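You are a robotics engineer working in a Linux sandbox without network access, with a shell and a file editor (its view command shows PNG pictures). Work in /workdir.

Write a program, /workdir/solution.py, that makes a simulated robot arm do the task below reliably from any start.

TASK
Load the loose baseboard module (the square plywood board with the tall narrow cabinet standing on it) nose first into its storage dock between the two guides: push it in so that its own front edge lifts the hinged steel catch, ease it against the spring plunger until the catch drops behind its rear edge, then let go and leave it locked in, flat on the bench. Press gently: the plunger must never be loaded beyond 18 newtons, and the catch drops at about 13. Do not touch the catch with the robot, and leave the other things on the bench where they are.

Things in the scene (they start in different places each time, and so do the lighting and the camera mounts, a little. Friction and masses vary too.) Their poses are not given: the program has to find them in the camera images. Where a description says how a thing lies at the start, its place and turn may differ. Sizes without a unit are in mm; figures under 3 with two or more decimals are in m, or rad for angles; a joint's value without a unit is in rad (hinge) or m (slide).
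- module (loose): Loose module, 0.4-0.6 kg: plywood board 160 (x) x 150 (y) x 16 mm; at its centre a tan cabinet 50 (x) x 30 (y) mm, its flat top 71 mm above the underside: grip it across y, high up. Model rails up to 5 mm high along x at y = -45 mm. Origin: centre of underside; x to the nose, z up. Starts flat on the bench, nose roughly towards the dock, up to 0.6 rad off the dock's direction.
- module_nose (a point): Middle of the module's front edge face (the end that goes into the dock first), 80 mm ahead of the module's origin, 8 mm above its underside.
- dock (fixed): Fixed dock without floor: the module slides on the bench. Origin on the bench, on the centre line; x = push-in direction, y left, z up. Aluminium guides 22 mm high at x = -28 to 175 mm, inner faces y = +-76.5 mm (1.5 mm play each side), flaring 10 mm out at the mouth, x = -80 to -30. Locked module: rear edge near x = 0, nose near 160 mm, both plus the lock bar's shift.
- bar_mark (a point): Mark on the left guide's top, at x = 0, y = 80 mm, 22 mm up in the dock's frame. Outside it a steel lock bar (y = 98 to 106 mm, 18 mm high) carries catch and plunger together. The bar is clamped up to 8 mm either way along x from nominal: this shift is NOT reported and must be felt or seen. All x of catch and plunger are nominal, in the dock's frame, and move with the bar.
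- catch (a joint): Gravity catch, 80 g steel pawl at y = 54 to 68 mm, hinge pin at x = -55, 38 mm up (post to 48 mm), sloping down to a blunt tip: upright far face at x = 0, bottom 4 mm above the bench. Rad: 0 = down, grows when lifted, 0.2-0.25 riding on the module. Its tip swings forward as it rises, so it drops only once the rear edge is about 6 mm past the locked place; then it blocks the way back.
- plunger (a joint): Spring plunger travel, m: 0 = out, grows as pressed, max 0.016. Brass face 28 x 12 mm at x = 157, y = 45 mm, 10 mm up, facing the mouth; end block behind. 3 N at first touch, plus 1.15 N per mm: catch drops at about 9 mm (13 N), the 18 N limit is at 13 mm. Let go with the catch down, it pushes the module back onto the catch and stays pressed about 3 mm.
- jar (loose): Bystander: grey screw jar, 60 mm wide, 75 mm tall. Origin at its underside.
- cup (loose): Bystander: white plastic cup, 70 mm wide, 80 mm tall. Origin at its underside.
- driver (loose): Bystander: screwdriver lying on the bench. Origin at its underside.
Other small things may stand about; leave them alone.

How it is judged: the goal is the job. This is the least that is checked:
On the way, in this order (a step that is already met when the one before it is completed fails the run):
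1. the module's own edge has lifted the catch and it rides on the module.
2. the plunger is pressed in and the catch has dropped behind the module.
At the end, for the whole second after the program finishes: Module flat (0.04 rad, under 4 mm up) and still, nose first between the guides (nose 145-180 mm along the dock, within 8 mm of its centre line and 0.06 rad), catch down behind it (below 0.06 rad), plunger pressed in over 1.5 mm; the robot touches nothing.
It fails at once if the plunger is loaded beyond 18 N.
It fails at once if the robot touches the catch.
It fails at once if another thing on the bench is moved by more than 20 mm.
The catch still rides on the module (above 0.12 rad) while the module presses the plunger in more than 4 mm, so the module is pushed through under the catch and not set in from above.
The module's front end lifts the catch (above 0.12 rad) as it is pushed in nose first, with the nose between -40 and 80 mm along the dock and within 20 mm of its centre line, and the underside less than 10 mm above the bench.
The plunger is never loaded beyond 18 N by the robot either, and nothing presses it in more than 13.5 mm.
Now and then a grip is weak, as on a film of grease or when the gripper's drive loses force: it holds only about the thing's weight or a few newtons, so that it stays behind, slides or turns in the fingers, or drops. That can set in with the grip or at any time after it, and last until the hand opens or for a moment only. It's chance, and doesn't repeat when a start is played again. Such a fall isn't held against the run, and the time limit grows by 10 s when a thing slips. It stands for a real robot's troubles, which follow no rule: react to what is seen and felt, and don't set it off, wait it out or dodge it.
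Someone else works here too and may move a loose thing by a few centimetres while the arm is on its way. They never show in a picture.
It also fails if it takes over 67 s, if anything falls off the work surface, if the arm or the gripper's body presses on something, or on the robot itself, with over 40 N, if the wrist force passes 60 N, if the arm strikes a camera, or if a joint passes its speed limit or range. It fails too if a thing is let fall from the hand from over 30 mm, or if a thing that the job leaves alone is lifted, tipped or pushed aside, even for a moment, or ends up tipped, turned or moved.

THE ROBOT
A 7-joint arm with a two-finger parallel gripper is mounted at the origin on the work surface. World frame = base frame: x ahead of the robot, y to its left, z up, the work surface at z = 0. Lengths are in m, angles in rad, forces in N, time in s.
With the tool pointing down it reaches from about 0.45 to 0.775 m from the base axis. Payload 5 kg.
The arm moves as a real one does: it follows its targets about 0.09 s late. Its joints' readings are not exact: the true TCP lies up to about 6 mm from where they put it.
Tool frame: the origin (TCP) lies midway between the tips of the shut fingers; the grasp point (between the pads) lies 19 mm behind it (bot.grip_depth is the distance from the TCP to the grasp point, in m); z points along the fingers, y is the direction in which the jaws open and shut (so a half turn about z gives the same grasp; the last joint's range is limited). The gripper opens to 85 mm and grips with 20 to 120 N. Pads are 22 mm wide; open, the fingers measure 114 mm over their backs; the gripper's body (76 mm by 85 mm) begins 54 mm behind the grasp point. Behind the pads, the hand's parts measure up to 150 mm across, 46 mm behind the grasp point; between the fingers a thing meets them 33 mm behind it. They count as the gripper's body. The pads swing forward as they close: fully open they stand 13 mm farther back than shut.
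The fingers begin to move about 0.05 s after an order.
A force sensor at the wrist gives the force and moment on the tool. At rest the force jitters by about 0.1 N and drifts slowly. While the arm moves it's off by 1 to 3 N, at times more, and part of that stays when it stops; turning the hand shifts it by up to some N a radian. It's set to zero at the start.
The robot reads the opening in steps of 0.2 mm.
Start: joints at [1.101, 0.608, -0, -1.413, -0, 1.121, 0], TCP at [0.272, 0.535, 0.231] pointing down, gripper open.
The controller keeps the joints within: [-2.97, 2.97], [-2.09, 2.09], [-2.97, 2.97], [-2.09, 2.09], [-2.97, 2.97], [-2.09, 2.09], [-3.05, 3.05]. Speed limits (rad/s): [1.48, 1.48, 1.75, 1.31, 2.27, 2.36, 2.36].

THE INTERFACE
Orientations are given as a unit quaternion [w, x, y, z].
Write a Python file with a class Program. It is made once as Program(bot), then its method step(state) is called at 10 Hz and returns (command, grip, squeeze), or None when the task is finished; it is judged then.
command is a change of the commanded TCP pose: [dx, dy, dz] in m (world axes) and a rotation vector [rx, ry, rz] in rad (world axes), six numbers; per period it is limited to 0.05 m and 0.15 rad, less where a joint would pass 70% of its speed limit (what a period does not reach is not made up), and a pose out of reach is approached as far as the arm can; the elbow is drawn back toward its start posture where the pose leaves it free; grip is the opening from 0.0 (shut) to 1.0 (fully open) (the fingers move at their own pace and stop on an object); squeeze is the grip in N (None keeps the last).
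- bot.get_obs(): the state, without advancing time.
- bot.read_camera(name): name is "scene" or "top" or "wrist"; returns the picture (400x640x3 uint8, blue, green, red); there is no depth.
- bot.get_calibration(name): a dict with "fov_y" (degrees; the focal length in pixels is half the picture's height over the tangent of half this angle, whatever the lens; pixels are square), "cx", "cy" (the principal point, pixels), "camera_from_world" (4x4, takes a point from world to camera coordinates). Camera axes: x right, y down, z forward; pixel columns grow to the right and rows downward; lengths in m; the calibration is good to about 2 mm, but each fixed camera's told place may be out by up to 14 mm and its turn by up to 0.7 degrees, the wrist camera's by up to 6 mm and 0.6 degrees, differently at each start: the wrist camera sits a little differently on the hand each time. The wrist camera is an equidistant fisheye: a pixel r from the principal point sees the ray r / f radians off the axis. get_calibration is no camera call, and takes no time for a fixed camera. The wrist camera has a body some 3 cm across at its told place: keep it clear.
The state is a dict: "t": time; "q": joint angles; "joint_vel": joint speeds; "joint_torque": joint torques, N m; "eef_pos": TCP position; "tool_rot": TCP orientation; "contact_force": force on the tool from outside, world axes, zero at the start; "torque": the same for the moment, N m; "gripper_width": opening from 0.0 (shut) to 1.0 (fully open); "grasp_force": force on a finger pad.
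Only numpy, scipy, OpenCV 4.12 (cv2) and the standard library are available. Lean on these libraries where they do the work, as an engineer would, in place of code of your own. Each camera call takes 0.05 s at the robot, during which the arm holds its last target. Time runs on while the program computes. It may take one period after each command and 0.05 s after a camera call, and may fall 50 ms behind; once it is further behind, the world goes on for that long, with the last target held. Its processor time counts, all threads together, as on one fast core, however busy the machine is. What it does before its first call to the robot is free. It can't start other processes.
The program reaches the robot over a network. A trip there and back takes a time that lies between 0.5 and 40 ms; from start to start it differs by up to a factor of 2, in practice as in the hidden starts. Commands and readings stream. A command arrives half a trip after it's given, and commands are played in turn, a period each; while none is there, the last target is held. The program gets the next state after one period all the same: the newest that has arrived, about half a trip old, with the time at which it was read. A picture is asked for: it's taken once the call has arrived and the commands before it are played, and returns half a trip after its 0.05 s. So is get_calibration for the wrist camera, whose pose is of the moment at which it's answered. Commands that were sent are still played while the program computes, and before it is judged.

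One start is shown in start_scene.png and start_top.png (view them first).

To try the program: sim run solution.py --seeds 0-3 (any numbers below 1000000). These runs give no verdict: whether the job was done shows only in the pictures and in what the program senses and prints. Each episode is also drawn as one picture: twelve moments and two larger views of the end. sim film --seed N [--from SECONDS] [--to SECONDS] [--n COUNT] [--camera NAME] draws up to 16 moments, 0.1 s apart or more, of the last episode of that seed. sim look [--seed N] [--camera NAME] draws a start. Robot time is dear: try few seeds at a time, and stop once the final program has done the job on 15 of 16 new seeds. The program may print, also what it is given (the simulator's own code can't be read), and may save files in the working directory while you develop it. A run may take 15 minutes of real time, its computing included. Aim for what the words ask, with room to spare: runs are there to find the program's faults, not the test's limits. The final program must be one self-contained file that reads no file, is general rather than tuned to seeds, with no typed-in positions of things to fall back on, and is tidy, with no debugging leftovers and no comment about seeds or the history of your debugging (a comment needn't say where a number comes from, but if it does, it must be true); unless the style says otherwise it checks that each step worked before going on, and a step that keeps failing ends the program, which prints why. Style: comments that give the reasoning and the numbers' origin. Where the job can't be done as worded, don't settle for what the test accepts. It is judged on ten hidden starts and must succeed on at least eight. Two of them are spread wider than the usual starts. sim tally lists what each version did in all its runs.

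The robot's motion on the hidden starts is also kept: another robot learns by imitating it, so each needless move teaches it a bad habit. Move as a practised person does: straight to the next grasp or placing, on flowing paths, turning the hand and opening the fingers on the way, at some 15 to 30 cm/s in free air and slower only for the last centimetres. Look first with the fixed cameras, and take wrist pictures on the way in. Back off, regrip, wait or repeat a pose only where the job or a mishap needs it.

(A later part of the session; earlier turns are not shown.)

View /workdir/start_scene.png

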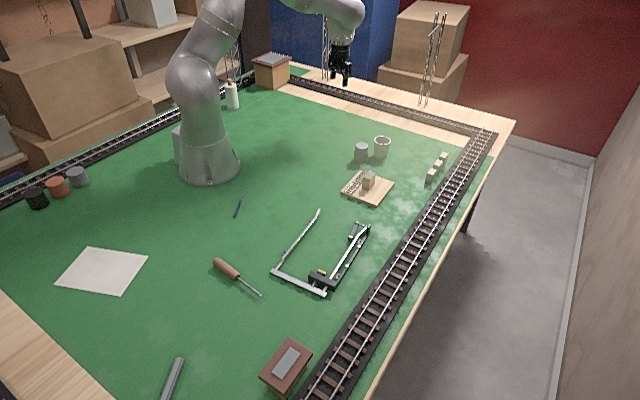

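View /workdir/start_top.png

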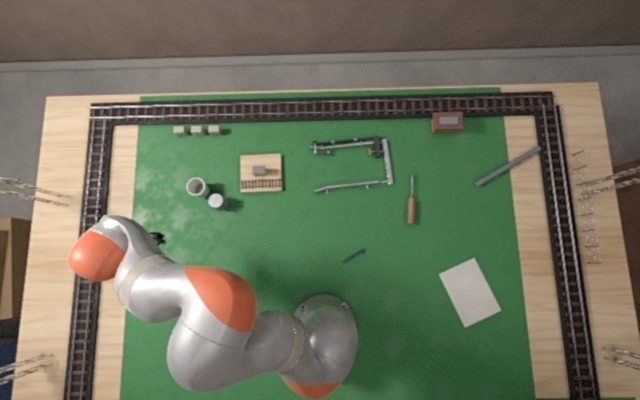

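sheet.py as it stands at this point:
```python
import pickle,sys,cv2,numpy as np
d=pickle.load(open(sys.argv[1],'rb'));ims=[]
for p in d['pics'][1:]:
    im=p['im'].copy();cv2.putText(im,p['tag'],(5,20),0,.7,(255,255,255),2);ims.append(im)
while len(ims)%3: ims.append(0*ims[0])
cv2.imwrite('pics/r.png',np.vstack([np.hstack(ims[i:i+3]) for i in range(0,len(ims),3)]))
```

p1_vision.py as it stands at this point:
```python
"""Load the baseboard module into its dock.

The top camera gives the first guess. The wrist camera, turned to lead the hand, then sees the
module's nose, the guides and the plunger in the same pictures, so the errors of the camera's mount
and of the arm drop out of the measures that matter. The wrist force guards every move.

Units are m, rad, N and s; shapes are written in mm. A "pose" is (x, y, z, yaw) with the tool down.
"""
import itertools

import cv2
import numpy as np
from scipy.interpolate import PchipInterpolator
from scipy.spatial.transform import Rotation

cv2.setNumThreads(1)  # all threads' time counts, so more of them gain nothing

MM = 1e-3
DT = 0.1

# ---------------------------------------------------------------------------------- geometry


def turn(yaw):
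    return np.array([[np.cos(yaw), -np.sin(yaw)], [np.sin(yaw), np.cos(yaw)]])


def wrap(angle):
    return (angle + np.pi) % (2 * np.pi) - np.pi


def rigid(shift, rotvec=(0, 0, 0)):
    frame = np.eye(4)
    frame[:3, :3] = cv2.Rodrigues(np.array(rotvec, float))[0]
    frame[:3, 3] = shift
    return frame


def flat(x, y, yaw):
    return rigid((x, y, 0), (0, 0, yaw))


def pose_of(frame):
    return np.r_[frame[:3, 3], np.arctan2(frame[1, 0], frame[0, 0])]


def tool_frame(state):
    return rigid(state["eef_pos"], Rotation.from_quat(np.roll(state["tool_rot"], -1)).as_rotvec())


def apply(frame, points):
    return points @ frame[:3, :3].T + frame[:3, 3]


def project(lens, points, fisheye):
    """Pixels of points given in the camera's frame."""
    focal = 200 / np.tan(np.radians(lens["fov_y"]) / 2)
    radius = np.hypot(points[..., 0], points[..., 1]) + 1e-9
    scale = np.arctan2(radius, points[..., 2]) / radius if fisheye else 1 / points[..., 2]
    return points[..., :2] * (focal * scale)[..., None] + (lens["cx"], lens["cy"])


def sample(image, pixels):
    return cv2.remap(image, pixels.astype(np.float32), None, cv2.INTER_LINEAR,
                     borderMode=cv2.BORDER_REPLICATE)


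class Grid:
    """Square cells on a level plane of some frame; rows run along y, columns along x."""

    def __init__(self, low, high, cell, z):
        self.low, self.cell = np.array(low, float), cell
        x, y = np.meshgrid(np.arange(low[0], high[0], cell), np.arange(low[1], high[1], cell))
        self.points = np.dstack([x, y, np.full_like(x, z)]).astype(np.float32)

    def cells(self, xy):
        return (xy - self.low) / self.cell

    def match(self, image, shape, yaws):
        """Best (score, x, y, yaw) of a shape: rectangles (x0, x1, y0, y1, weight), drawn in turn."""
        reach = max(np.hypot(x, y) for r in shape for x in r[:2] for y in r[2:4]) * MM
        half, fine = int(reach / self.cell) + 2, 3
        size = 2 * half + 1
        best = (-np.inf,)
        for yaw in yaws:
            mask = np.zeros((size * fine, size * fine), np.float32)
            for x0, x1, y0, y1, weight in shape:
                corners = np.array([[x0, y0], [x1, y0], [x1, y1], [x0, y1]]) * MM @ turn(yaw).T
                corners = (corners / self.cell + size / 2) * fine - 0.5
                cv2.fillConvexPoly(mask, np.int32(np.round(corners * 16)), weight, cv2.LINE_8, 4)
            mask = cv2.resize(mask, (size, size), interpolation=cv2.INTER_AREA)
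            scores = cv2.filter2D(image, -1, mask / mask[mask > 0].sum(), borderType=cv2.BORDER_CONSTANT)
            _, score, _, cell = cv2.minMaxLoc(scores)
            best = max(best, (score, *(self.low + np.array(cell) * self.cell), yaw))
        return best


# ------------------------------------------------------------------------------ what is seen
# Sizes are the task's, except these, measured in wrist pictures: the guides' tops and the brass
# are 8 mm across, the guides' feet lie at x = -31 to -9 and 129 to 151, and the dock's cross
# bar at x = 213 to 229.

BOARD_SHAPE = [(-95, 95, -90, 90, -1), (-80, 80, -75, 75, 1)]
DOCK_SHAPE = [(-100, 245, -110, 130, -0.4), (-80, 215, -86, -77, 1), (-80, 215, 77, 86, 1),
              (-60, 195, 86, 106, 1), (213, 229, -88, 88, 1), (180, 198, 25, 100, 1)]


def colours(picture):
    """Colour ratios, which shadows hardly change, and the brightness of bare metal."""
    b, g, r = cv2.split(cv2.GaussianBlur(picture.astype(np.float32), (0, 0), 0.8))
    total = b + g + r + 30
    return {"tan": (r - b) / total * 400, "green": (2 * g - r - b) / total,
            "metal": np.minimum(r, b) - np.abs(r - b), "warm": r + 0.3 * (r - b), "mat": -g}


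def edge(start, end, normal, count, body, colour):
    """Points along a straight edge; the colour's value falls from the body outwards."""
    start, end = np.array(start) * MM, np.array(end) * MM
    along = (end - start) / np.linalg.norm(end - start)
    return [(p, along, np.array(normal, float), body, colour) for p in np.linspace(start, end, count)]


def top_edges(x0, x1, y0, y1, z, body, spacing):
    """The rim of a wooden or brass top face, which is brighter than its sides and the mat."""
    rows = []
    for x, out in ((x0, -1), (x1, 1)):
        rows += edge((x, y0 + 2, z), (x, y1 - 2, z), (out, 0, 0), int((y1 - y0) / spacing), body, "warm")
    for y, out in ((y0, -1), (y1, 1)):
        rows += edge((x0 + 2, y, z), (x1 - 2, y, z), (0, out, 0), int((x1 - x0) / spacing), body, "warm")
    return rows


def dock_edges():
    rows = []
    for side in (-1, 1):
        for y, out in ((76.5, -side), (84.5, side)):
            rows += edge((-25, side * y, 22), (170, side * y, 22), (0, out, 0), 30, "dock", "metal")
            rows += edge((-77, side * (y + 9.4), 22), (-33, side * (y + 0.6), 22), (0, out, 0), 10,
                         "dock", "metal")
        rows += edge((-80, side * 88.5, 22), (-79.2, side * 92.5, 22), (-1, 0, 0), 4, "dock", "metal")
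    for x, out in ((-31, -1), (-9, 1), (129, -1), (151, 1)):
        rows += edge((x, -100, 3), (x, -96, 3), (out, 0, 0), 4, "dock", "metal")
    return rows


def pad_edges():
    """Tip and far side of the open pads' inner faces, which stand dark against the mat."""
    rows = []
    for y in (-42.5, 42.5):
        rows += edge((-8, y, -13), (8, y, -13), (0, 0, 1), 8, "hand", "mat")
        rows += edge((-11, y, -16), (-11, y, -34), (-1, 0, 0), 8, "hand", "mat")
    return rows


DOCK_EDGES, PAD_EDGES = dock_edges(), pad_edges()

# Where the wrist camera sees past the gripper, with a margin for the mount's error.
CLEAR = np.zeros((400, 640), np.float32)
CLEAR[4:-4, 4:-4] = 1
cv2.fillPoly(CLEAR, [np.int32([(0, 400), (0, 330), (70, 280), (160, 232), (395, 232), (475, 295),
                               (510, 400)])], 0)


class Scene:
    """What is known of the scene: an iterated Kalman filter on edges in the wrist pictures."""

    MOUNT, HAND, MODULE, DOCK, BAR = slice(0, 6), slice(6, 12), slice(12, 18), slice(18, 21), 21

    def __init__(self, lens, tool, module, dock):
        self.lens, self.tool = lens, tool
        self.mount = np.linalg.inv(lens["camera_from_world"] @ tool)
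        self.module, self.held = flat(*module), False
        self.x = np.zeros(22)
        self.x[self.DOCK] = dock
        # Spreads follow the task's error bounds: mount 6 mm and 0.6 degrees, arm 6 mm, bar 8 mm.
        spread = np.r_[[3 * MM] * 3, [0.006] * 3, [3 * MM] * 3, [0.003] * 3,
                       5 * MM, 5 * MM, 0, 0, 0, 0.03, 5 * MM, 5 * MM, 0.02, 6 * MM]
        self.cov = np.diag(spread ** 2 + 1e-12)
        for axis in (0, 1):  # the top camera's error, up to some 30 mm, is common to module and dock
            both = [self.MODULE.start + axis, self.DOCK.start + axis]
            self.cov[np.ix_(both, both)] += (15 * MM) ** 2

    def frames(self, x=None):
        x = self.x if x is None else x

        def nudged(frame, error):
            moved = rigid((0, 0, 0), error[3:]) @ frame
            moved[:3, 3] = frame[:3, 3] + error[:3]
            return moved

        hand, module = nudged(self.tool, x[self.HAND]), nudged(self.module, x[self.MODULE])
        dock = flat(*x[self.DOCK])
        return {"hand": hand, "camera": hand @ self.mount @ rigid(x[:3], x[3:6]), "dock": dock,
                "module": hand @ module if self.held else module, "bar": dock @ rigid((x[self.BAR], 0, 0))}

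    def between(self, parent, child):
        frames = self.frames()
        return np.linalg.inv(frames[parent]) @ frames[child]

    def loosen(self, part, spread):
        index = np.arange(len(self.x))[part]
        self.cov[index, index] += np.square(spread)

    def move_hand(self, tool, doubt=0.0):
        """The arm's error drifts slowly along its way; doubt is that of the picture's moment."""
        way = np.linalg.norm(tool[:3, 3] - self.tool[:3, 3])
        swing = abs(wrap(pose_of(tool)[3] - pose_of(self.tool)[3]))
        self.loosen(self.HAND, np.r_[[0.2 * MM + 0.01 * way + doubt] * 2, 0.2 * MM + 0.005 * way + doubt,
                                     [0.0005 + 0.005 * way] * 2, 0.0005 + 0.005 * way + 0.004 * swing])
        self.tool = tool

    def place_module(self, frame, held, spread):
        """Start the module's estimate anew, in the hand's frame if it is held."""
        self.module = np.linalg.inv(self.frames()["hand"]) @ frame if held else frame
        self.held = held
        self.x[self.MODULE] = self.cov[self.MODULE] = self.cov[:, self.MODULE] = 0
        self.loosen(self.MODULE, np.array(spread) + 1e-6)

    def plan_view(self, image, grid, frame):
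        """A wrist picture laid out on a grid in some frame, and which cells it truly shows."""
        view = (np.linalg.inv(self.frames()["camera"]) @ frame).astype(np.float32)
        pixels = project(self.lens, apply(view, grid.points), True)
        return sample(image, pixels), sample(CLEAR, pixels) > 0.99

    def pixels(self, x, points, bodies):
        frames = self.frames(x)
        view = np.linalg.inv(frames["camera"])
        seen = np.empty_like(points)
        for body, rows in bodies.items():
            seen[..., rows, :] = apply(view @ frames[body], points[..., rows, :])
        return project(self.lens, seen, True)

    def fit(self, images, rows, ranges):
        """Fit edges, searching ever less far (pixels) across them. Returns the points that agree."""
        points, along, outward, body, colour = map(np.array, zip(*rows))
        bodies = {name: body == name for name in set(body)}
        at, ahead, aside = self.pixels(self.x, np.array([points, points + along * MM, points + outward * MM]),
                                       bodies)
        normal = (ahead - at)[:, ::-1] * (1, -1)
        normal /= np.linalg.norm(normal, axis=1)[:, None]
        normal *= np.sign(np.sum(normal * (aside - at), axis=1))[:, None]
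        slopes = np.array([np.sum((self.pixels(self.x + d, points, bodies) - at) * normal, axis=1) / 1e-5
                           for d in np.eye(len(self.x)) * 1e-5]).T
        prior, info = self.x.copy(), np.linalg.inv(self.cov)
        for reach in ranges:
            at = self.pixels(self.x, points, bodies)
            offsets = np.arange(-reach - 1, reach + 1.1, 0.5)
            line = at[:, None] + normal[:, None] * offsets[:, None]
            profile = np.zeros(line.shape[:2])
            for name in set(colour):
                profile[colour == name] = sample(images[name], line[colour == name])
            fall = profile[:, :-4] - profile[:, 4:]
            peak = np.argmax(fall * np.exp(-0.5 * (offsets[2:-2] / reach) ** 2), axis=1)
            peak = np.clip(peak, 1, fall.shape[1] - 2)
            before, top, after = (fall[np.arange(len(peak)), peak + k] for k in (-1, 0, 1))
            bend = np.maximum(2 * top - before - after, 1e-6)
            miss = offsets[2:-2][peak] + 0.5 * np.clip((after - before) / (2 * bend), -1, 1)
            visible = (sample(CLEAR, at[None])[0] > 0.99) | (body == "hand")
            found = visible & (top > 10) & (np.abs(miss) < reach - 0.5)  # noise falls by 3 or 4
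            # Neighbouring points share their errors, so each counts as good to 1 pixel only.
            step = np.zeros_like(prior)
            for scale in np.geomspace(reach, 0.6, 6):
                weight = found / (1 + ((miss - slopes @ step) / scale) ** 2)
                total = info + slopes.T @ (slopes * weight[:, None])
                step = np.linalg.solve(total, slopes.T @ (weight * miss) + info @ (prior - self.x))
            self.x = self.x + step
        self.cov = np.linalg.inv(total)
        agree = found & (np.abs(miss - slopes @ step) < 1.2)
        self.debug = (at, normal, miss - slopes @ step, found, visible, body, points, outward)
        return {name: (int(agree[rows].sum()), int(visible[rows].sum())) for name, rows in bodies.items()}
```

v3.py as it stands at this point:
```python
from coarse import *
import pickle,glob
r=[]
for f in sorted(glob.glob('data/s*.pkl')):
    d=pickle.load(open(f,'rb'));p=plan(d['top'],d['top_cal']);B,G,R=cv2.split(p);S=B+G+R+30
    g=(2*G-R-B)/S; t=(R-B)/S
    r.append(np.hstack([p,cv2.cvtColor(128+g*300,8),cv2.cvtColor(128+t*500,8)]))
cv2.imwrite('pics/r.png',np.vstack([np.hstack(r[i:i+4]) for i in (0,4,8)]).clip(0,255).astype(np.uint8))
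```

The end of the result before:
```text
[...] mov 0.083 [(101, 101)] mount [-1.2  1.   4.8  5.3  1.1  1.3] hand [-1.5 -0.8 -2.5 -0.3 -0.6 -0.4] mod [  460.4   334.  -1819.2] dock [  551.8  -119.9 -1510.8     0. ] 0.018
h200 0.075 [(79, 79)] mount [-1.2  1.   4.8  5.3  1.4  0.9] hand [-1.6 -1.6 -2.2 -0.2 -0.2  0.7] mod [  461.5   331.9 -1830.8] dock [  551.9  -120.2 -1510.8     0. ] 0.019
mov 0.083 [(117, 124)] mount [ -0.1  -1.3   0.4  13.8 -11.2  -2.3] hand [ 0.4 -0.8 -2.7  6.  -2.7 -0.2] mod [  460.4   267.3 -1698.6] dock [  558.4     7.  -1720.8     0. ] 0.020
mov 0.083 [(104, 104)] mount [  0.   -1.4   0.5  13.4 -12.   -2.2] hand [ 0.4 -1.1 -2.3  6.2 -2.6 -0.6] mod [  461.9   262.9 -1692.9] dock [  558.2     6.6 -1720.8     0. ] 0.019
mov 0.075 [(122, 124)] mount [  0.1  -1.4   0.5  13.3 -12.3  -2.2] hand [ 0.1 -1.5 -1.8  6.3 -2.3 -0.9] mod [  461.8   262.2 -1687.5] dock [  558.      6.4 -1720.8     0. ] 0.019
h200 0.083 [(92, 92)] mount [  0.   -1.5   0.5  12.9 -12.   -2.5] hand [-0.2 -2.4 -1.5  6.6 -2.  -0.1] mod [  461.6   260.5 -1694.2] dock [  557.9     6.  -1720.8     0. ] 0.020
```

```bash
cd /workdir; for s in $(seq 12 59); do sim look --seed $s --camera top >/dev/null; done; ls pics | head -20; python3 - <<'E'
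import cv2,glob,numpy as np,re
fs=sorted([f for f in glob.glob('pics/*') if 'look' in f],key=lambda f:int(re.findall(r'\d+',f)[-1]))
ims=[]
for f in fs:
    im=cv2.imread(f)[105:265,130:450].copy();cv2.putText(im,re.findall(r'\d+',f)[-1],(270,155),0,.6,(255,255,255),2);ims.append(im)
print(len(ims))
cv2.imwrite('pics/r.png',np.vstack([np.hstack(ims[i:i+6]) for i in range(0,48,6)]))
E
```

View /workdir/pics/r.png

```text
all_scene.png
all_top.png
film_13_0.png
film_16_1.png
film_16_2.png
film_16_3.png
look_1.png
look_10.png
look_11.png
look_12.png
look_13.png
look_14.png
look_15.png
look_16.png
look_17.png
look_18.png
look_19.png
look_2.png
look_20.png
look_21.png
48
```

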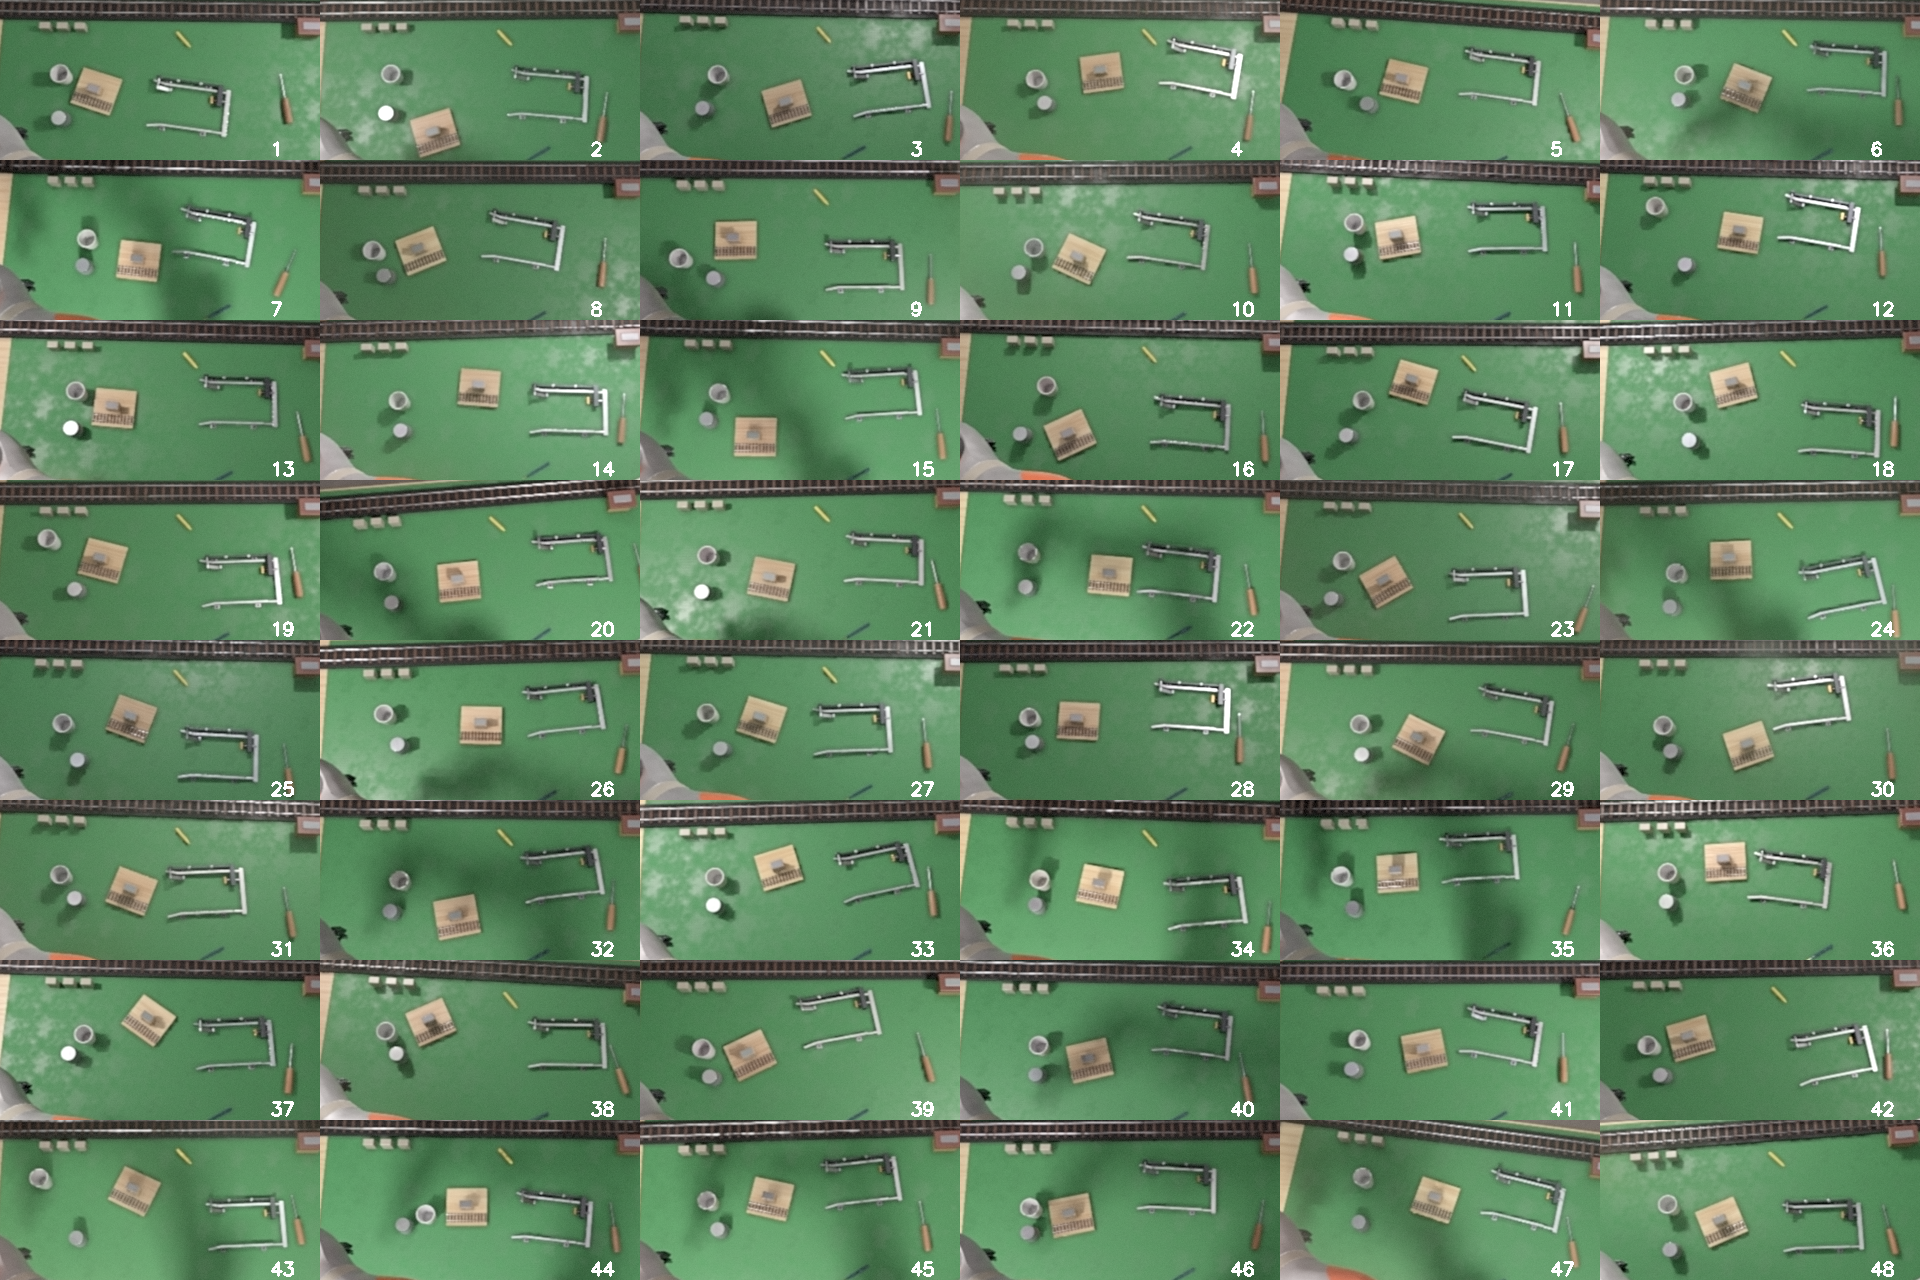

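```bash
cd /workdir; python3 - <<'E'
s=open('p1_vision.py').read()
s=s.replace('''DOCK_SHAPE = [(-100''','''FLARE_SHAPE = [(-90, 0, s * 66, s * 102, -0.25) for s in (-1, 1)] + [
    (x, x + 10, s * y, s * (y + 8), 1) for s in (-1, 1) for x in range(-80, 0, 10)
    for y in [76.5 + max(0, -35 - x) / 5]]
BRASS_SHAPE = [(-9, 9, -19, 19, -0.6), (-4, 4, -14, 14, 1)]
DOCK_SHAPE = [(-100''')
s=s.replace('''DOCK_EDGES, PAD_EDGES = dock_edges(), pad_edges()
''','''DOCK_EDGES, PAD_EDGES = dock_edges(), pad_edges()
BOARD_EDGES = top_edges(-80, 80, -75, 75, 16, "module", 5)
BRASS_EDGES = top_edges(157, 165, 31, 59, 16, "bar", 2.5)
''')
s=s.replace('''def edge(start''','''def wood(tan):
    """+1 for plywood or brass (about 50 and more), -1 for mat and metal (below 0)."""
    return np.clip((tan - 20) / 15, -1, 1)


def edge(start''')
s=s.replace("        self.debug = (at, normal, miss - slopes @ step, found, visible, body, points, outward)\n","        self.debug = (at, normal, miss - slopes @ step, found, visible, body, points, outward)  #DEV\n")
s=s.replace('''        return {name: (int(agree[rows].sum()), int(visible[rows].sum())) for name, rows in bodies.items()}
''','''        return {name: (int(agree[rows].sum()), int(visible[rows].sum())) for name, rows in bodies.items()}

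    def confirm(self, images, rows, ranges, body, least):
        """Keep a fit only if enough of the body's points, and most of those in view, agree."""
        kept = self.x.copy(), self.cov.copy()
        agree, visible = self.fit(images, rows, ranges)[body]
        self.note = getattr(self, 'note', '') + f' {body} {agree}/{visible}'  #DEV
        if agree >= max(least, 0.55 * visible):
            return True
        self.x, self.cov = kept
        return False

    def match_module(self, images, reach, twist):
        """The module's frame to a cell of 3 mm, searched about where it is thought to be."""
        grid = Grid((-reach - 0.11,) * 2, (reach + 0.11,) * 2, 3 * MM, 16 * MM)
        frame = self.frames()["module"]
        tan, shown = self.plan_view(images["tan"], grid, frame)
        score, x, y, yaw = grid.match(wood(tan) * shown, BOARD_SHAPE, np.arange(-twist, twist + 0.01, 0.06))
        return frame @ flat(x, y, yaw) if score > 0.2 else None

    def see_module(self, images, reach=0.05, twist=0.18):
        """It may have been moved, or have slipped, so each picture finds it afresh."""
        frame = self.match_module(images, reach, twist)
        if frame is None:
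            return False
        kept = self.module, self.x.copy(), self.cov.copy()
        if self.held:
            jump = pose_of(np.linalg.inv(self.frames()["module"]) @ frame)
            if np.hypot(*jump[:2]) > 4 * MM or abs(jump[3]) > 0.07:
                self.place_module(frame, True, [4 * MM, 4 * MM, MM, 0.01, 0.01, 0.04])
            else:
                self.loosen(self.MODULE, [3 * MM, 3 * MM, 0.3 * MM, 0.002, 0.002, 0.03])
        else:
            self.place_module(frame, False, [4 * MM, 4 * MM, 0, 0, 0, 0.04])
        if self.confirm(images, BOARD_EDGES, (10, 5, 3), "module", 30):
            return True
        self.module, self.x, self.cov = kept
        return False

    def find_mouth(self, images):
        """First sight of the flares, which may lie some 15 mm from where the top camera put them."""
        grid = Grid((-0.13, -0.14), (0.03, 0.14), 1.5 * MM, 22 * MM)
        dock = self.frames()["dock"]
        metal, shown = self.plan_view(images["metal"], grid, dock)
        if shown.sum() < 500:
            return False
        contrast = np.clip((metal - np.median(metal[shown])) / 60, -0.3, 1) * shown
        shape = [(x0 + 50, x1 + 50, *rest) for x0, x1, *rest in FLARE_SHAPE]
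        _, x, y, _ = grid.match(contrast.astype(np.float32), shape, [0.0])
        kept = self.x.copy(), self.cov.copy()
        self.x[self.DOCK][:2] = apply(dock, np.array([x - 50 * MM, y, 0]))[:2]
        self.loosen(self.DOCK, [5 * MM, 5 * MM, 0])
        self.note = getattr(self, 'note', '') + f' mouth {x*1e3-50:.1f} {y*1e3:.1f}'  #DEV
        if self.confirm(images, DOCK_EDGES, (8, 4, 3), "dock", 14):
            return True
        self.x, self.cov = kept
        return False

    def find_plunger(self, images):
        """The bar's shift, from the brass face while nothing presses it."""
        grid = Grid((0.14, 0.02), (0.183, 0.07), 0.5 * MM, 16 * MM)
        tan, shown = self.plan_view(images["tan"], grid, self.frames()["dock"])
        free = grid.points[..., 0] > self.between("dock", "module")[0, 3] + 82 * MM
        _, x, _, _ = grid.match(wood(tan) * (shown & free), BRASS_SHAPE, [0.0])
        self.x[self.BAR] = x - 161 * MM
        self.loosen([self.BAR], 3 * MM)
        return self.confirm(images, BRASS_EDGES, (4, 3), "bar", 15) and abs(self.x[self.BAR]) < 13 * MM


def bare_share(green):
    """1 for the bare mat, which covers most of any view, and 0 for grey things."""
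    return green / np.median(green)


def survey(picture, lens):
    """Module and dock (x, y, yaw) in the top camera's picture, and how bare the bench is."""
    grid = Grid((0.2, -0.6), (0.9, 0.6), 4 * MM, 18 * MM)  # the part of the bench that the arm serves
    plan = sample(picture, project(lens, apply(lens["camera_from_world"], grid.points), False))
    images = colours(plan)
    bare, tan = bare_share(images["green"]), np.maximum(wood(images["tan"]), 0)

    score, x, y, yaw = grid.match(tan, BOARD_SHAPE, np.arange(0, np.pi / 2, 0.05))
    if score < 0.4:
        raise Failure("the top camera shows no module")

    def rail_brightness(heading):
        track = np.c_[np.linspace(-70, 70, 30), np.full(30, -45)] * MM @ turn(heading).T + (x, y)
        return np.mean(sample(images["warm"], grid.cells(track)[None]))

    # The board is nearly square: its dark rails, right of the middle, tell which edge is the nose.
    module = np.array([x, y, wrap(min(yaw + np.arange(4) * np.pi / 2, key=rail_brightness))])

    grey = (np.clip((0.8 - bare) / 0.6, 0, 1) * (1 - tan)).astype(np.float32)
    shape = [(x0 - 70, x1 - 70, *rest) for x0, x1, *rest in DOCK_SHAPE]  # turned about its middle
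    yaw = grid.match(grey, shape, module[2] + np.arange(-1.2, 1.21, 0.1))[3]
    score, x, y, yaw = grid.match(grey, shape, yaw + np.arange(-0.06, 0.061, 0.015))
    if score < 0.3:
        raise Failure("the top camera shows no dock")
    return module, np.r_[(x, y) - turn(yaw) @ (70 * MM, 0), yaw], (grid, bare)
''')
s=s.replace('''# ---------------------------------------------------------------------------------- geometry
''','''
class Failure(Exception):
    """Ends the program."""


class Mishap(Exception):
    """Calls for a new grip."""


# ---------------------------------------------------------------------------------- geometry
''')
open('p1_vision.py','w').write(s)
E
cat > p2_motion.py <<'E'


# ------------------------------------------------------------------------ the way to the dock

NOSE = 80 * MM
ENTRY = -100 * MM - NOSE  # the module's middle where it is in line: nose 20 mm before the flares
FLOOR = Grid((-0.75, -0.45), (0.1, 0.45), 3 * MM, 16 * MM)  # in the dock's frame
RIM = np.array([p[:2] for p, *_ in top_edges(-80, 80, -75, 75, 0, "", 14)])


def smooth(u):
    u = np.clip(u, 0, 1)
    return u * u * (3 - 2 * u)


def plan_path(start, room, dock):
    """Poses (x, y, yaw) in the dock's frame from start to the entry.

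    Of a family of Bezier curves, with the turn made early or late, it takes the shortest and
    least bent that keeps the board's rim 18 mm from things (room: distance to the nearest).
    """
    u = np.linspace(0, 1, 25)
    basis = np.c_[(1 - u) ** 3, 3 * u * (1 - u) ** 2, 3 * u * u * (1 - u), u ** 3]
    end = np.array([ENTRY, 0])
    span = max(np.linalg.norm(end - start[:2]), 0.06)
    paths = np.array([
        np.c_[basis @ [start[:2], start[:2] + turn(heading)[:, 0] * lead * span, end - (tail * span, 0), end],
              start[2] * (1 - smooth((u - begin) / (finish - begin)))]
        for heading, lead, tail, (begin, finish) in itertools.product(
            np.arange(12) * np.pi / 6, (0.25, 0.6), (0.12, 0.25, 0.45), ((0, 0.9), (0, 0.5), (0.35, 1)))])
    cos, sin = np.cos(paths[..., 2:]), np.sin(paths[..., 2:])
    rim = np.stack([paths[..., :1] + cos * RIM[:, 0] - sin * RIM[:, 1],
                    paths[..., 1:2] + sin * RIM[:, 0] + cos * RIM[:, 1]], axis=-1)
    gap = sample(room, FLOOR.cells(rim).reshape(-1, len(RIM), 2)).min(axis=1).reshape(len(paths), -1)
    legs = np.diff(paths[..., :2], axis=1)
    bends = wrap(np.diff(np.arctan2(legs[..., 1], legs[..., 0]), axis=1))
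    radius = np.linalg.norm(paths[..., :2] @ dock[:2, :2].T + dock[:2, 3], axis=2)
    cost = (np.linalg.norm(legs, axis=2).sum(axis=1) + 0.1 * np.sum(bends ** 2, axis=1)
            + 0.003 * np.sum(np.diff(paths[..., 2], axis=1) ** 2, axis=1) / 0.01
            + 0.1 * np.sum(np.maximum(1 - gap / (18 * MM), 0) ** 2, axis=1)
            + np.sum(np.maximum(0.44 - radius, 0), axis=1))  # the arm's inner reach
    best = np.argmin(cost)
    if gap[best].min() < min(3 * MM, gap[best, 0] / 2):
        raise Failure("no free way leads to the dock")
    print(f'path gap0 {gap[best,0]*1e3:.0f} min {gap[best].min()*1e3:.0f} len {np.linalg.norm(legs[best],axis=1).sum():.3f} start', start.round(3))  #DEV
    return paths[best]


# ------------------------------------------------------------------------------------ the job

GRIP_Z = 36 * MM  # TCP height: the pads' middle is then 16 mm below the cabinet's top
CLEAR_Z = 115 * MM  # over the cabinet (71 mm) and the cup (80 mm)
SQUEEZE = 90  # the plunger's 16 N act 45 mm below the pads, which must hold that moment by friction
AJAR = 55 / 85  # frees the 30 mm cabinet; the fingers' backs (42 mm out) miss the catch (54 mm)
CARRY_GAP, DOCK_GAP = 3 * MM, 1.2 * MM  # off the bench, so that its friction doesn't blur the force
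PRELOAD, SPRING = 3.0, 1.15 / MM
PRESS = 11 * MM  # midway between the catch's drop (9 mm) and the limit (13 mm)
BRAKE = 0.3  # m/s^2
SLIP = 4 * MM  # a shift of the nose in the hand that is well beyond the pads' give


class Follower:
    """Two low-pass stages, so that a new estimate bends the path and doesn't break it."""

    def __init__(self, value):
        self.inner = self.value = value

    def follow(self, goal):
        self.inner = self.inner + 0.6 * (goal - self.inner)
        self.value = self.value + 0.6 * (self.inner - self.value)
        return self.value


class Program:
    def __init__(self, bot):
        self.bot = bot
        self.state = bot.get_obs()
        self.command = pose_of(tool_frame(self.state))
        self.grip = 1.0
        self.mouth_seen = self.plunger_seen = False
        self.script = self.run()

    def step(self, state):
        self.state = state
        try:
            return next(self.script, None)
        except Failure as reason:
            print(f"Stopped: {reason}.")
            return None

    def run(self):
        try:
            self.first_look()
            for attempt in range(5):
                try:
                    yield from self.regrip() if attempt else self.reach(self.command[2])
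                    yield from self.grasp()
                    yield from self.carry()
                    yield from self.press()
                    yield from self.release()
                    print("The module is locked in its dock.")
                    return
                except Mishap as mishap:
                    print(f"{self.state['t']:.1f} s: {mishap}.")
            yield from self.let_go()
            raise Failure("five tries have failed")
        finally:
            pass

    # ---- moving and looking

    def move(self, pose):
        """One period's command towards a pose, within the controller's limits."""
        change = pose - self.command
        change /= max(1, np.linalg.norm(change[:3]) / 0.04, abs(change[3]) / 0.148)
        self.command = self.command + change
        return np.r_[change[:3], 0, 0, change[3]], self.grip, SQUEEZE

    def hold(self):
        return self.move(self.command)

    def glide(self, shift, periods):
        start = self.command
        for k in range(1, periods + 1):
            yield self.move(start + np.array(shift) * smooth(k / periods))

    def picture(self):
        """Take a wrist picture, and bring the hand's place in the scene to its moment."""
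        before = self.bot.get_obs()
        picture = self.bot.read_camera("wrist")
        after = self.state = self.bot.get_obs()
        # The picture is of the start of the call's 0.05 s, the state that follows of their end.
        share = np.clip(1 - 0.05 / max(after["t"] - before["t"], 1e-3), 0, 1)
        first, last = tool_frame(before), tool_frame(after)
        swing = Rotation.from_matrix(last[:3, :3] @ first[:3, :3].T).as_rotvec()
        way = last[:3, 3] - first[:3, 3]
        tool = rigid((0, 0, 0), swing * share) @ first
        tool[:3, 3] = first[:3, 3] + way * share
        self.scene.move_hand(tool, doubt=0.05 * np.linalg.norm(way))
        return colours(picture)

    def first_look(self):
        module, dock, (grid, bare) = survey(self.bot.read_camera("top"), self.bot.get_calibration("top"))
        module[2] = dock[2] + wrap(module[2] - dock[2])
        # Kept relative to the dock, the map sheds the top camera's error along with it.
        self.top_bare = sample(bare, grid.cells(apply(flat(*dock), FLOOR.points)[..., :2]))
        self.top_bare[self.under_board(np.linalg.inv(flat(*dock)) @ flat(*module), 10 * MM)] = 1
        self.near_view = None

        scene = self.scene = Scene(self.bot.get_calibration("wrist"), tool_frame(self.state), module, dock)
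        images = self.picture()
        scene.confirm(images, PAD_EDGES, (20, 8, 3), "hand", 20)  # where the camera truly sits
        frame = scene.match_module(images, 0.05, 0.0)
        if frame is not None:
            error = frame[:2, 3] - module[:2]
            scene.x[scene.MODULE][:2] += error
            scene.x[scene.DOCK][:2] += error

    @staticmethod
    def under_board(module, margin):
        local = np.abs(apply(np.linalg.inv(module), FLOOR.points))
        return (local[..., 0] < 80 * MM + margin) & (local[..., 1] < 75 * MM + margin)

    def free_room(self):
        """Distance from each cell of the floor to the nearest thing."""
        taken = self.top_bare < 0.45
        if self.near_view is not None:
            # The wrist's view from above the module is newer and sharper. Glare also looks grey
            # to it, so it is believed only near things that the top camera saw.
            bare, shown = self.near_view
            near = cv2.dilate(np.uint8(taken), cv2.getStructuringElement(cv2.MORPH_ELLIPSE, (27, 27))) > 0
            taken = np.where(shown, (bare < 0.35) & near, taken)
        taken = cv2.morphologyEx(np.uint8(taken), cv2.MORPH_OPEN, np.ones((2, 2), np.uint8)) > 0
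        x, y = FLOOR.points[..., 0], FLOOR.points[..., 1]
        taken |= (x > -80 * MM) & (np.abs(y) > 80 * MM) & (y > -95 * MM) & (y < 110 * MM)  # the guides
        return cv2.distanceTransform(np.uint8(~taken), cv2.DIST_L2, 5) * FLOOR.cell

    def map_surroundings(self, images):
        green, shown = self.scene.plan_view(images["green"], FLOOR, self.scene.frames()["dock"])
        board = self.under_board(self.scene.between("dock", "module"), 7 * MM)
        self.near_view = np.where(board, 1, green / np.median(green[shown & ~board])), shown | board

    def arm_error(self):
        return self.scene.x[Scene.HAND][[0, 1, 2, 5]]

    def grasp_pose(self):
        """The camera sits on the tool's x side, which is turned to the module's nose."""
        x, y, _, yaw = pose_of(self.scene.frames()["module"])
        heading = self.scene.x[Scene.DOCK][2]
        return np.array([x, y, GRIP_Z, heading + wrap(yaw - heading)]) - self.arm_error()

    def nose(self):
        """How far along the dock the module's nose was in the last picture."""
        return apply(self.scene.between("dock", "module"), np.array([NOSE, 45 * MM, 10 * MM]))[0]

    def face(self):
        return 157 * MM + self.scene.x[Scene.BAR]

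    def felt(self):
        """The force on the hand since it was last free, along the dock's axes."""
        return self.scene.frames()["dock"][:3, :3].T @ (self.state["contact_force"] - self.free_force)

    # ---- taking hold

    def reach(self, height):
        """Swing over to the module and down around its cabinet, correcting by pictures on the way."""
        start, goal = self.command, Follower(self.grasp_pose())
        way = goal.value - start
        ramp = 0.6
        over = max(np.linalg.norm(way[:2]) / 0.25, abs(way[3]) / 1.35, 0.3) + ramp
        times = np.linspace(0, over, 100)
        progress = np.cumsum(smooth(times / ramp) * smooth((over - times) / ramp))
        end = over + 0.6
        sink = PchipInterpolator([-1, 0, over - 0.3, over + 0.15, end, end + 1],
                                 [height, height, min(height, CLEAR_Z), 70 * MM, GRIP_Z, GRIP_Z])
        looks = [t for t in (over - 0.8, over - 0.2, end - 0.2) if t > 0.3]
        clock, pace, seen = 0.0, 1.0, False
        self.free_force = self.state["contact_force"]
        while clock < end or np.abs(self.grasp_pose() - goal.value)[:2].max() > 1.5 * MM:
            aim = goal.follow(self.grasp_pose())
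            astray = np.linalg.norm((self.grasp_pose() - aim)[:2])
            # Low down, a module that was moved is caught up with before the fingers go deeper.
            pace += np.clip((0.3 if clock > over - 0.3 and astray > 8 * MM else 1.0) - pace, -0.4, 0.3)
            clock += pace * DT
            pose = start + (aim - start) * np.interp(clock, times, progress / progress[-1])
            pose[2] = sink(clock) + (aim[2] - GRIP_Z) * smooth(clock / over)
            yield self.move(pose)
            if clock < over - 0.1:
                self.free_force = self.state["contact_force"]
            elif self.felt()[2] > 10:
                yield from self.glide((0, 0, 30 * MM, 0), 3)
                raise Mishap("a finger came down on something")
            if looks and clock >= looks[0]:
                looks.pop(0)
                images = self.picture()
                seen = self.scene.see_module(images)
                if seen and len(looks) == 1:
                    self.map_surroundings(images)
                if not seen and len(looks) < 2:
                    raise Mishap("the module isn't where it was")

    def grasp(self):
        scene = self.scene
        self.grip = 0.0
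        for _ in range(20):
            width = self.state["gripper_width"]
            yield self.hold()
            if width < 0.6 and abs(width - self.state["gripper_width"]) < 0.01:
                break
        if not 26 < self.state["gripper_width"] * 85 < 35:
            raise Mishap("the fingers didn't close on the cabinet")
        if not scene.see_module(self.picture(), 0.02, 0.06):
            raise Mishap("the module isn't seen in the hand")
        scene.place_module(scene.frames()["module"], True, [MM, MM, 0.3 * MM, 0.002, 0.002, 0.01])
        self.seat = scene.between("hand", "module")
        self.width = self.state["gripper_width"]
        self.free_force = self.state["contact_force"]

    def let_go(self):
        """Open the hand; the module is then flat on the bench about where it was held."""
        scene = self.scene
        scene.move_hand(tool_frame(self.state))
        x, y, _, yaw = pose_of(scene.frames()["module"])
        scene.place_module(flat(x, y, yaw), False, [4 * MM, 4 * MM, 0, 0, 0, 0.04])
        self.grip = max(self.grip, AJAR)
        for _ in range(10):
            yield self.hold()
            if self.state["gripper_width"] > AJAR - 0.12:
                break

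    def regrip(self):
        """Open and find the module: re-centre if it is still between the fingers, else go over the top."""
        scene = self.scene
        yield from self.let_go()
        yield self.hold()
        self.command = pose_of(tool_frame(self.state))
        if scene.see_module(self.picture(), 0.06, 0.42):
            shift = self.grasp_pose() - self.command
            shift[3] = wrap(shift[3])
            along, across = turn(-self.grasp_pose()[3]) @ shift[:2]
            if abs(along) < 35 * MM and abs(across) < 10 * MM and abs(shift[3]) < 0.35:
                yield from self.glide(shift, 3 + int(np.linalg.norm(shift * (1, 1, 1, 0.05)) / (10 * MM)))
                return
        yield from self.glide((0, 0, CLEAR_Z + 30 * MM - self.command[2], 0), 7)
        self.grip = 1.0 if self.nose() < -40 * MM else AJAR
        if not scene.see_module(self.picture(), 0.14, 0.72):
            raise Mishap("the module isn't seen from above")
        yield from self.reach(self.command[2])

    # ---- into the dock

    def anchors(self):
        """All that turns a module's pose in the dock into a command: dock, hold and arm error."""
        frames = self.scene.frames()
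        hold = pose_of(frames["hand"]) - pose_of(frames["module"])
        hold[:2], hold[3] = turn(-pose_of(frames["module"])[3]) @ hold[:2], wrap(hold[3])
        return np.r_[self.scene.x[Scene.DOCK], hold, self.arm_error()]

    def steer(self, x, y, z, yaw):
        """The command that puts the module at a pose in the dock's frame."""
        dock, hold, error = np.split(self.anchor.follow(self.anchors()), [3, 7])
        xy = dock[:2] + turn(dock[2]) @ (x, y) + turn(dock[2] + yaw) @ hold[:2]
        return self.move(np.r_[xy, z + hold[2], dock[2] + yaw + hold[3]] - error)

    def check_grip(self):
        if abs(self.state["gripper_width"] - self.width) * 85 > 3:
            raise Mishap("the cabinet has left the pads or turned in them")

    def look_ahead(self):
        """A picture with the module in hand: has it slipped, and where are guides and plunger?"""
        scene, images = self.scene, self.picture()
        if not scene.see_module(images, 0.04, 0.12):
            raise Mishap("the module isn't seen in the hand")
        nose = np.array([NOSE, 0, 0])
        slip = np.linalg.norm(apply(scene.between("hand", "module"), nose) - apply(self.seat, nose))
        if self.mouth_seen:
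            scene.confirm(images, DOCK_EDGES, (6, 3), "dock", 14)
        elif self.nose() > -125 * MM:
            self.mouth_seen = scene.find_mouth(images)
        if not self.plunger_seen and self.nose() > 115 * MM:
            self.plunger_seen = scene.find_plunger(images)
        self.slip = slip  #DEV
        if slip > SLIP:
            raise Mishap(f"the module has slipped {slip / MM:.0f} mm in the fingers")

    def carry(self):
        """One flowing move: to the mouth, under the catch and on until just before the plunger."""
        scene = self.scene
        self.anchor = Follower(self.anchors())
        start = pose_of(scene.between("dock", "module"))[[0, 1, 3]]
        if start[0] > ENTRY and abs(start[1]) < 12 * MM and abs(start[2]) < 0.15:
            path = np.array([start, [start[0], 0, 0]])  # already in the mouth: only square it up
        else:
            path = plan_path(start, self.free_room(), scene.frames()["dock"])
        # A turn counts as the way that the board's corners, 0.11 m out, travel.
        marks = np.r_[0, np.cumsum(np.linalg.norm(np.diff(path, axis=0) * (1, 1, 0.11), axis=1) + 1e-9)]
        marks += path[-1, 0] + NOSE - marks[-1]  # so that the measure goes on as the nose's place

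        # Pictures: once under way, at first sight of the flares, at their throat, past the catch,
        # and with the plunger in view but, at any shift of the bar, not yet reached.
        looks = [x * MM for x in (-100, -60, 30, 132) if x * MM > marks[0]]
        if marks[0] < -220 * MM:
            looks.insert(0, marks[0] + 50 * MM)
        place, speed, lift = marks[0], 0.0, 0.0
        for tick in itertools.count(1):
            stop = self.face() - 3 * MM if self.plunger_seen else 142 * MM
            if not self.mouth_seen:
                stop = -88 * MM
            # (from, to, speed): slow while the mouth is measured and entered, and at the end.
            zones = [(-np.inf, np.inf, 0.22), (-105 * MM, -60 * MM, 0.07), (-60 * MM, np.inf, 0.15),
                     (130 * MM, np.inf, 0.05), (stop, np.inf, 0.02)]
            limit = min(np.sqrt(v * v + 2 * BRAKE * max(a - place - speed * DT, 0))
                        for a, b, v in zones if place < b)
            speed = min(limit, speed + 0.5 * DT, 0.02 * tick ** 2)
            place = min(place + speed * DT, max(stop, place))

            x, y, yaw = (np.interp(place, marks, column) for column in path.T)
            gap = np.interp(place, (-100 * MM, -30 * MM), (CARRY_GAP, DOCK_GAP))
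            lift = min(gap, lift + 1.5 * MM)
            self.gap = lift
            yield self.steer(x + max(place - marks[-1], 0), y, lift, yaw)

            self.check_grip()
            if np.linalg.norm(self.felt()[:2]) > 12:
                away = scene.frames()["dock"][:2, :2] @ self.felt()[:2]
                yield from self.glide(np.r_[away / np.linalg.norm(away) * (5 * MM + speed * 2 * DT), 0, 0], 3)
                raise Mishap("the module has run into something")
            arrived = place >= stop
            if looks and place >= looks[0] or arrived and not self.plunger_seen:
                looks = [x for x in looks if x > place]
                was_seen = self.mouth_seen, self.plunger_seen
                self.look_ahead()
                if arrived and was_seen == (self.mouth_seen, self.plunger_seen):
                    raise Mishap(f"the dock's {'plunger' if self.mouth_seen else 'mouth'} isn't seen")
            elif arrived:
                self.place = place
                return

    def press(self):
        """Press the plunger in by sight, while the force bars going further than is safe."""
        place, friction, checked = self.place, 0.0, False
        if place < self.face():
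            self.free_force = self.state["contact_force"]
        for _ in range(40):
            self.scene.move_hand(tool_frame(self.state))
            load, goal = -self.felt()[0], self.face() + PRESS
            # Where the spring, less the friction that pictures have shown, would reach 17 N.
            safe = self.nose() + max(17 + friction - load, -3) / SPRING
            ahead = min(goal, safe) - place
            place += min(ahead, 2 * MM, max(0.6 * ahead, 0.5 * MM))
            yield self.steer(place - NOSE, 0, self.gap, 0)
            self.check_grip()
            resting = ahead < 0.1 * MM
            if resting or not checked and place > self.face() + 6 * MM:
                checked, load = True, -self.felt()[0]
                self.look_ahead()
                travel = self.nose() - self.face()
                if travel > PRESS - 0.7 * MM:
                    return
                if resting:
                    friction = np.clip(load - PRELOAD - SPRING * travel, 0, 6)
        raise Mishap("the plunger won't go in far enough")

    def release(self):
        """Let go and withdraw. Only a dropped catch keeps the plunger pressed, by about 3 mm."""
        scene = self.scene
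        yield from self.let_go()
        yield from self.glide((0, 0, CLEAR_Z - self.command[2], 0), 7)
        images = self.picture()
        if not scene.see_module(images, 0.03, 0.0):
            raise Mishap("the module isn't seen in the dock")
        scene.confirm(images, DOCK_EDGES, (6, 3), "dock", 14)
        travel = self.nose() - self.face()
        print(f"At rest the plunger is pressed {travel / MM:.1f} mm.")
        if travel < 1.8 * MM:
            raise Mishap("the catch hasn't held the module")
E
python3 - <<'E'
s=open('/workdir/p2_motion.py').read()
a=s.index("    def run(self):");b=s.index("    # ---- moving and looking")
s=s[:a]+'''    def run(self):
        self.first_look()
        for attempt in range(6):
            try:
                yield from self.regrip() if attempt else self.reach(self.command[2])
                yield from self.grasp()
                yield from self.carry()
                yield from self.press()
                yield from self.release()
                print("The module is locked in its dock.")
                return
            except Mishap as mishap:
                print(f"{self.state['t']:.1f} s: {mishap}.")
        yield from self.let_go()
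        raise Failure("six tries have failed")

'''+s[b:]
open('/workdir/p2_motion.py','w').write(s)
E
cat > p3_dev.py <<'E'


import pickle, time, os
_P = Program
class Program(_P):
    def __init__(s, bot):
        s.log = []; s.pics = []; s.pending = None
        rc = bot.read_camera
        class B:
            get_obs = staticmethod(bot.get_obs); get_calibration = staticmethod(bot.get_calibration)
            def read_camera(b, n):
                im = rc(n); s.pics.append(dict(n=n, im=im)); return im
        super().__init__(B())
    def picture(s):
        s.flush(); r = super().picture(); s.pending = s.state['t']; s.pics[-1].update(t=s.pending, tool=s.scene.tool); return r
    def flush(s):
        if s.pending is None: return
        sc = s.scene; m = pose_of(sc.between('dock', 'module'))
        line = f"pic {s.pending:5.2f} mod[{m[0]*1e3+80:6.1f} {m[1]*1e3:6.1f} {m[2]*1e3:4.1f} {m[3]*1e3:6.1f}] trav {(s.nose()-s.face())*1e3:6.1f} slip {getattr(s,'slip',0)*1e3:.1f} F {s.felt().round(1) if hasattr(s,'free_force') else ''} inhand {(sc.between('hand','module')[:3,3]*1e3).round(1)}" + getattr(sc, 'note', '')
        print(line); sc.note = ''; s.pics[-1].update(x=sc.x.copy(), debug=getattr(sc, 'debug', None), line=line); s.pending = None
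    def step(s, st):
        t = time.process_time(); r = super().step(st); t = time.process_time() - t
        s.flush()
        s.log.append(dict(st, cmd=s.command.copy(), cpu=t, dock=s.scene.x[18:].copy()))
        if r is None:
            name = '/workdir/data/r_%d_%d.pkl' % (time.time() % 1e6, os.getpid())
            pickle.dump(dict(log=s.log, pics=s.pics, room=s.free_room(), lens=s.scene.lens), open(name, 'wb')); print(name, 'bar', s.scene.x[21].round(4), 'q7max', max(l['q'][6] for l in s.log).round(2), 'q4min', min(l['q'][3] for l in s.log).round(2))
        return r
E
cat > build.sh <<'E'
cat p1_vision.py p2_motion.py p3_dev.py > dev.py
cat p1_vision.py p2_motion.py | grep -v '#DEV' > solution.py
E
sh build.sh; python3 - <<'E'
import pickle,glob,time,numpy as np
from solution import *
np.set_printoptions(precision=3,suppress=True)
for f in sorted(glob.glob('data/s*.pkl')):
    d=pickle.load(open(f,'rb'))
    class B:
        get_obs=lambda s:d['obs'];read_camera=lambda s,n:d[n];get_calibration=lambda s,n:d[n+'_cal']
    p=Program(B());t=time.time();p.first_look();t1=time.time()
    st=pose_of(p.scene.between('dock','module'))[[0,1,3]];pa=plan_path(st,p.free_room(),p.scene.frames()['dock'])
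    print(p.grasp_pose(),p.scene.x[18:21],p.scene.x[:3]*1e3,p.scene.x[12:14]*1e3,round(t1-t,3),round(time.time()-t1,3))
E
```

```text
[ 0.525  0.189  0.036 -1.692] [ 0.536 -0.111 -1.377] [ 2.752 -1.633  2.902] [  9.233 -15.224] 0.174 0.014
[ 0.473  0.314  0.036 -1.842] [ 0.554 -0.108 -1.527] [-1.07   0.422  4.966] [-3.267 14.399] 0.175 0.012
[ 0.463  0.271  0.036 -1.692] [ 0.57   0.016 -1.722] [-1.446 -2.827  0.431] [-12.785   2.559] 0.172 0.012
[ 0.528  0.352  0.036 -0.921] [ 0.597 -0.039 -1.766] [-2.56  -2.733  3.497] [-16.401   0.093] 0.184 0.012
[ 0.398  0.299  0.036 -1.021] [ 0.455  0.033 -1.636] [-1.935  5.206  1.272] [-1.954  7.013] 0.169 0.011
[ 0.519  0.149  0.036 -1.842] [ 0.47  -0.085 -1.612] [0. 0. 0.] [6.69  5.407] 0.171 0.012
[ 0.482  0.371  0.036 -1.221] [ 0.519 -0.041 -1.751] [0. 0. 0.] [6.143 6.501] 0.169 0.012
[ 0.564  0.347  0.036 -1.471] [ 0.566 -0.027 -1.671] [ 0.607 -0.04   3.804] [-0.496 -5.075] 0.17 0.011
[ 0.63   0.224  0.036 -1.321] [ 0.478 -0.095 -1.451] [-2.96   0.314  3.484] [-21.626   7.895] 0.175 0.012
[ 0.489  0.186  0.036 -1.742] [ 0.445 -0.052 -1.457] [ 1.12  -0.616  3.432] [ 0.714 10.024] 0.171 0.012
[ 0.527  0.185  0.036 -1.321] [ 0.525 -0.154 -1.706] [ 2.491 -1.669 -0.502] [-8.514  5.051] 0.18 0.012
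[ 0.415  0.337  0.036 -1.221] [ 0.424 -0.058 -1.751] [-2.062 -2.709 -1.045] [19.473  4.979] 0.173 0.013
```

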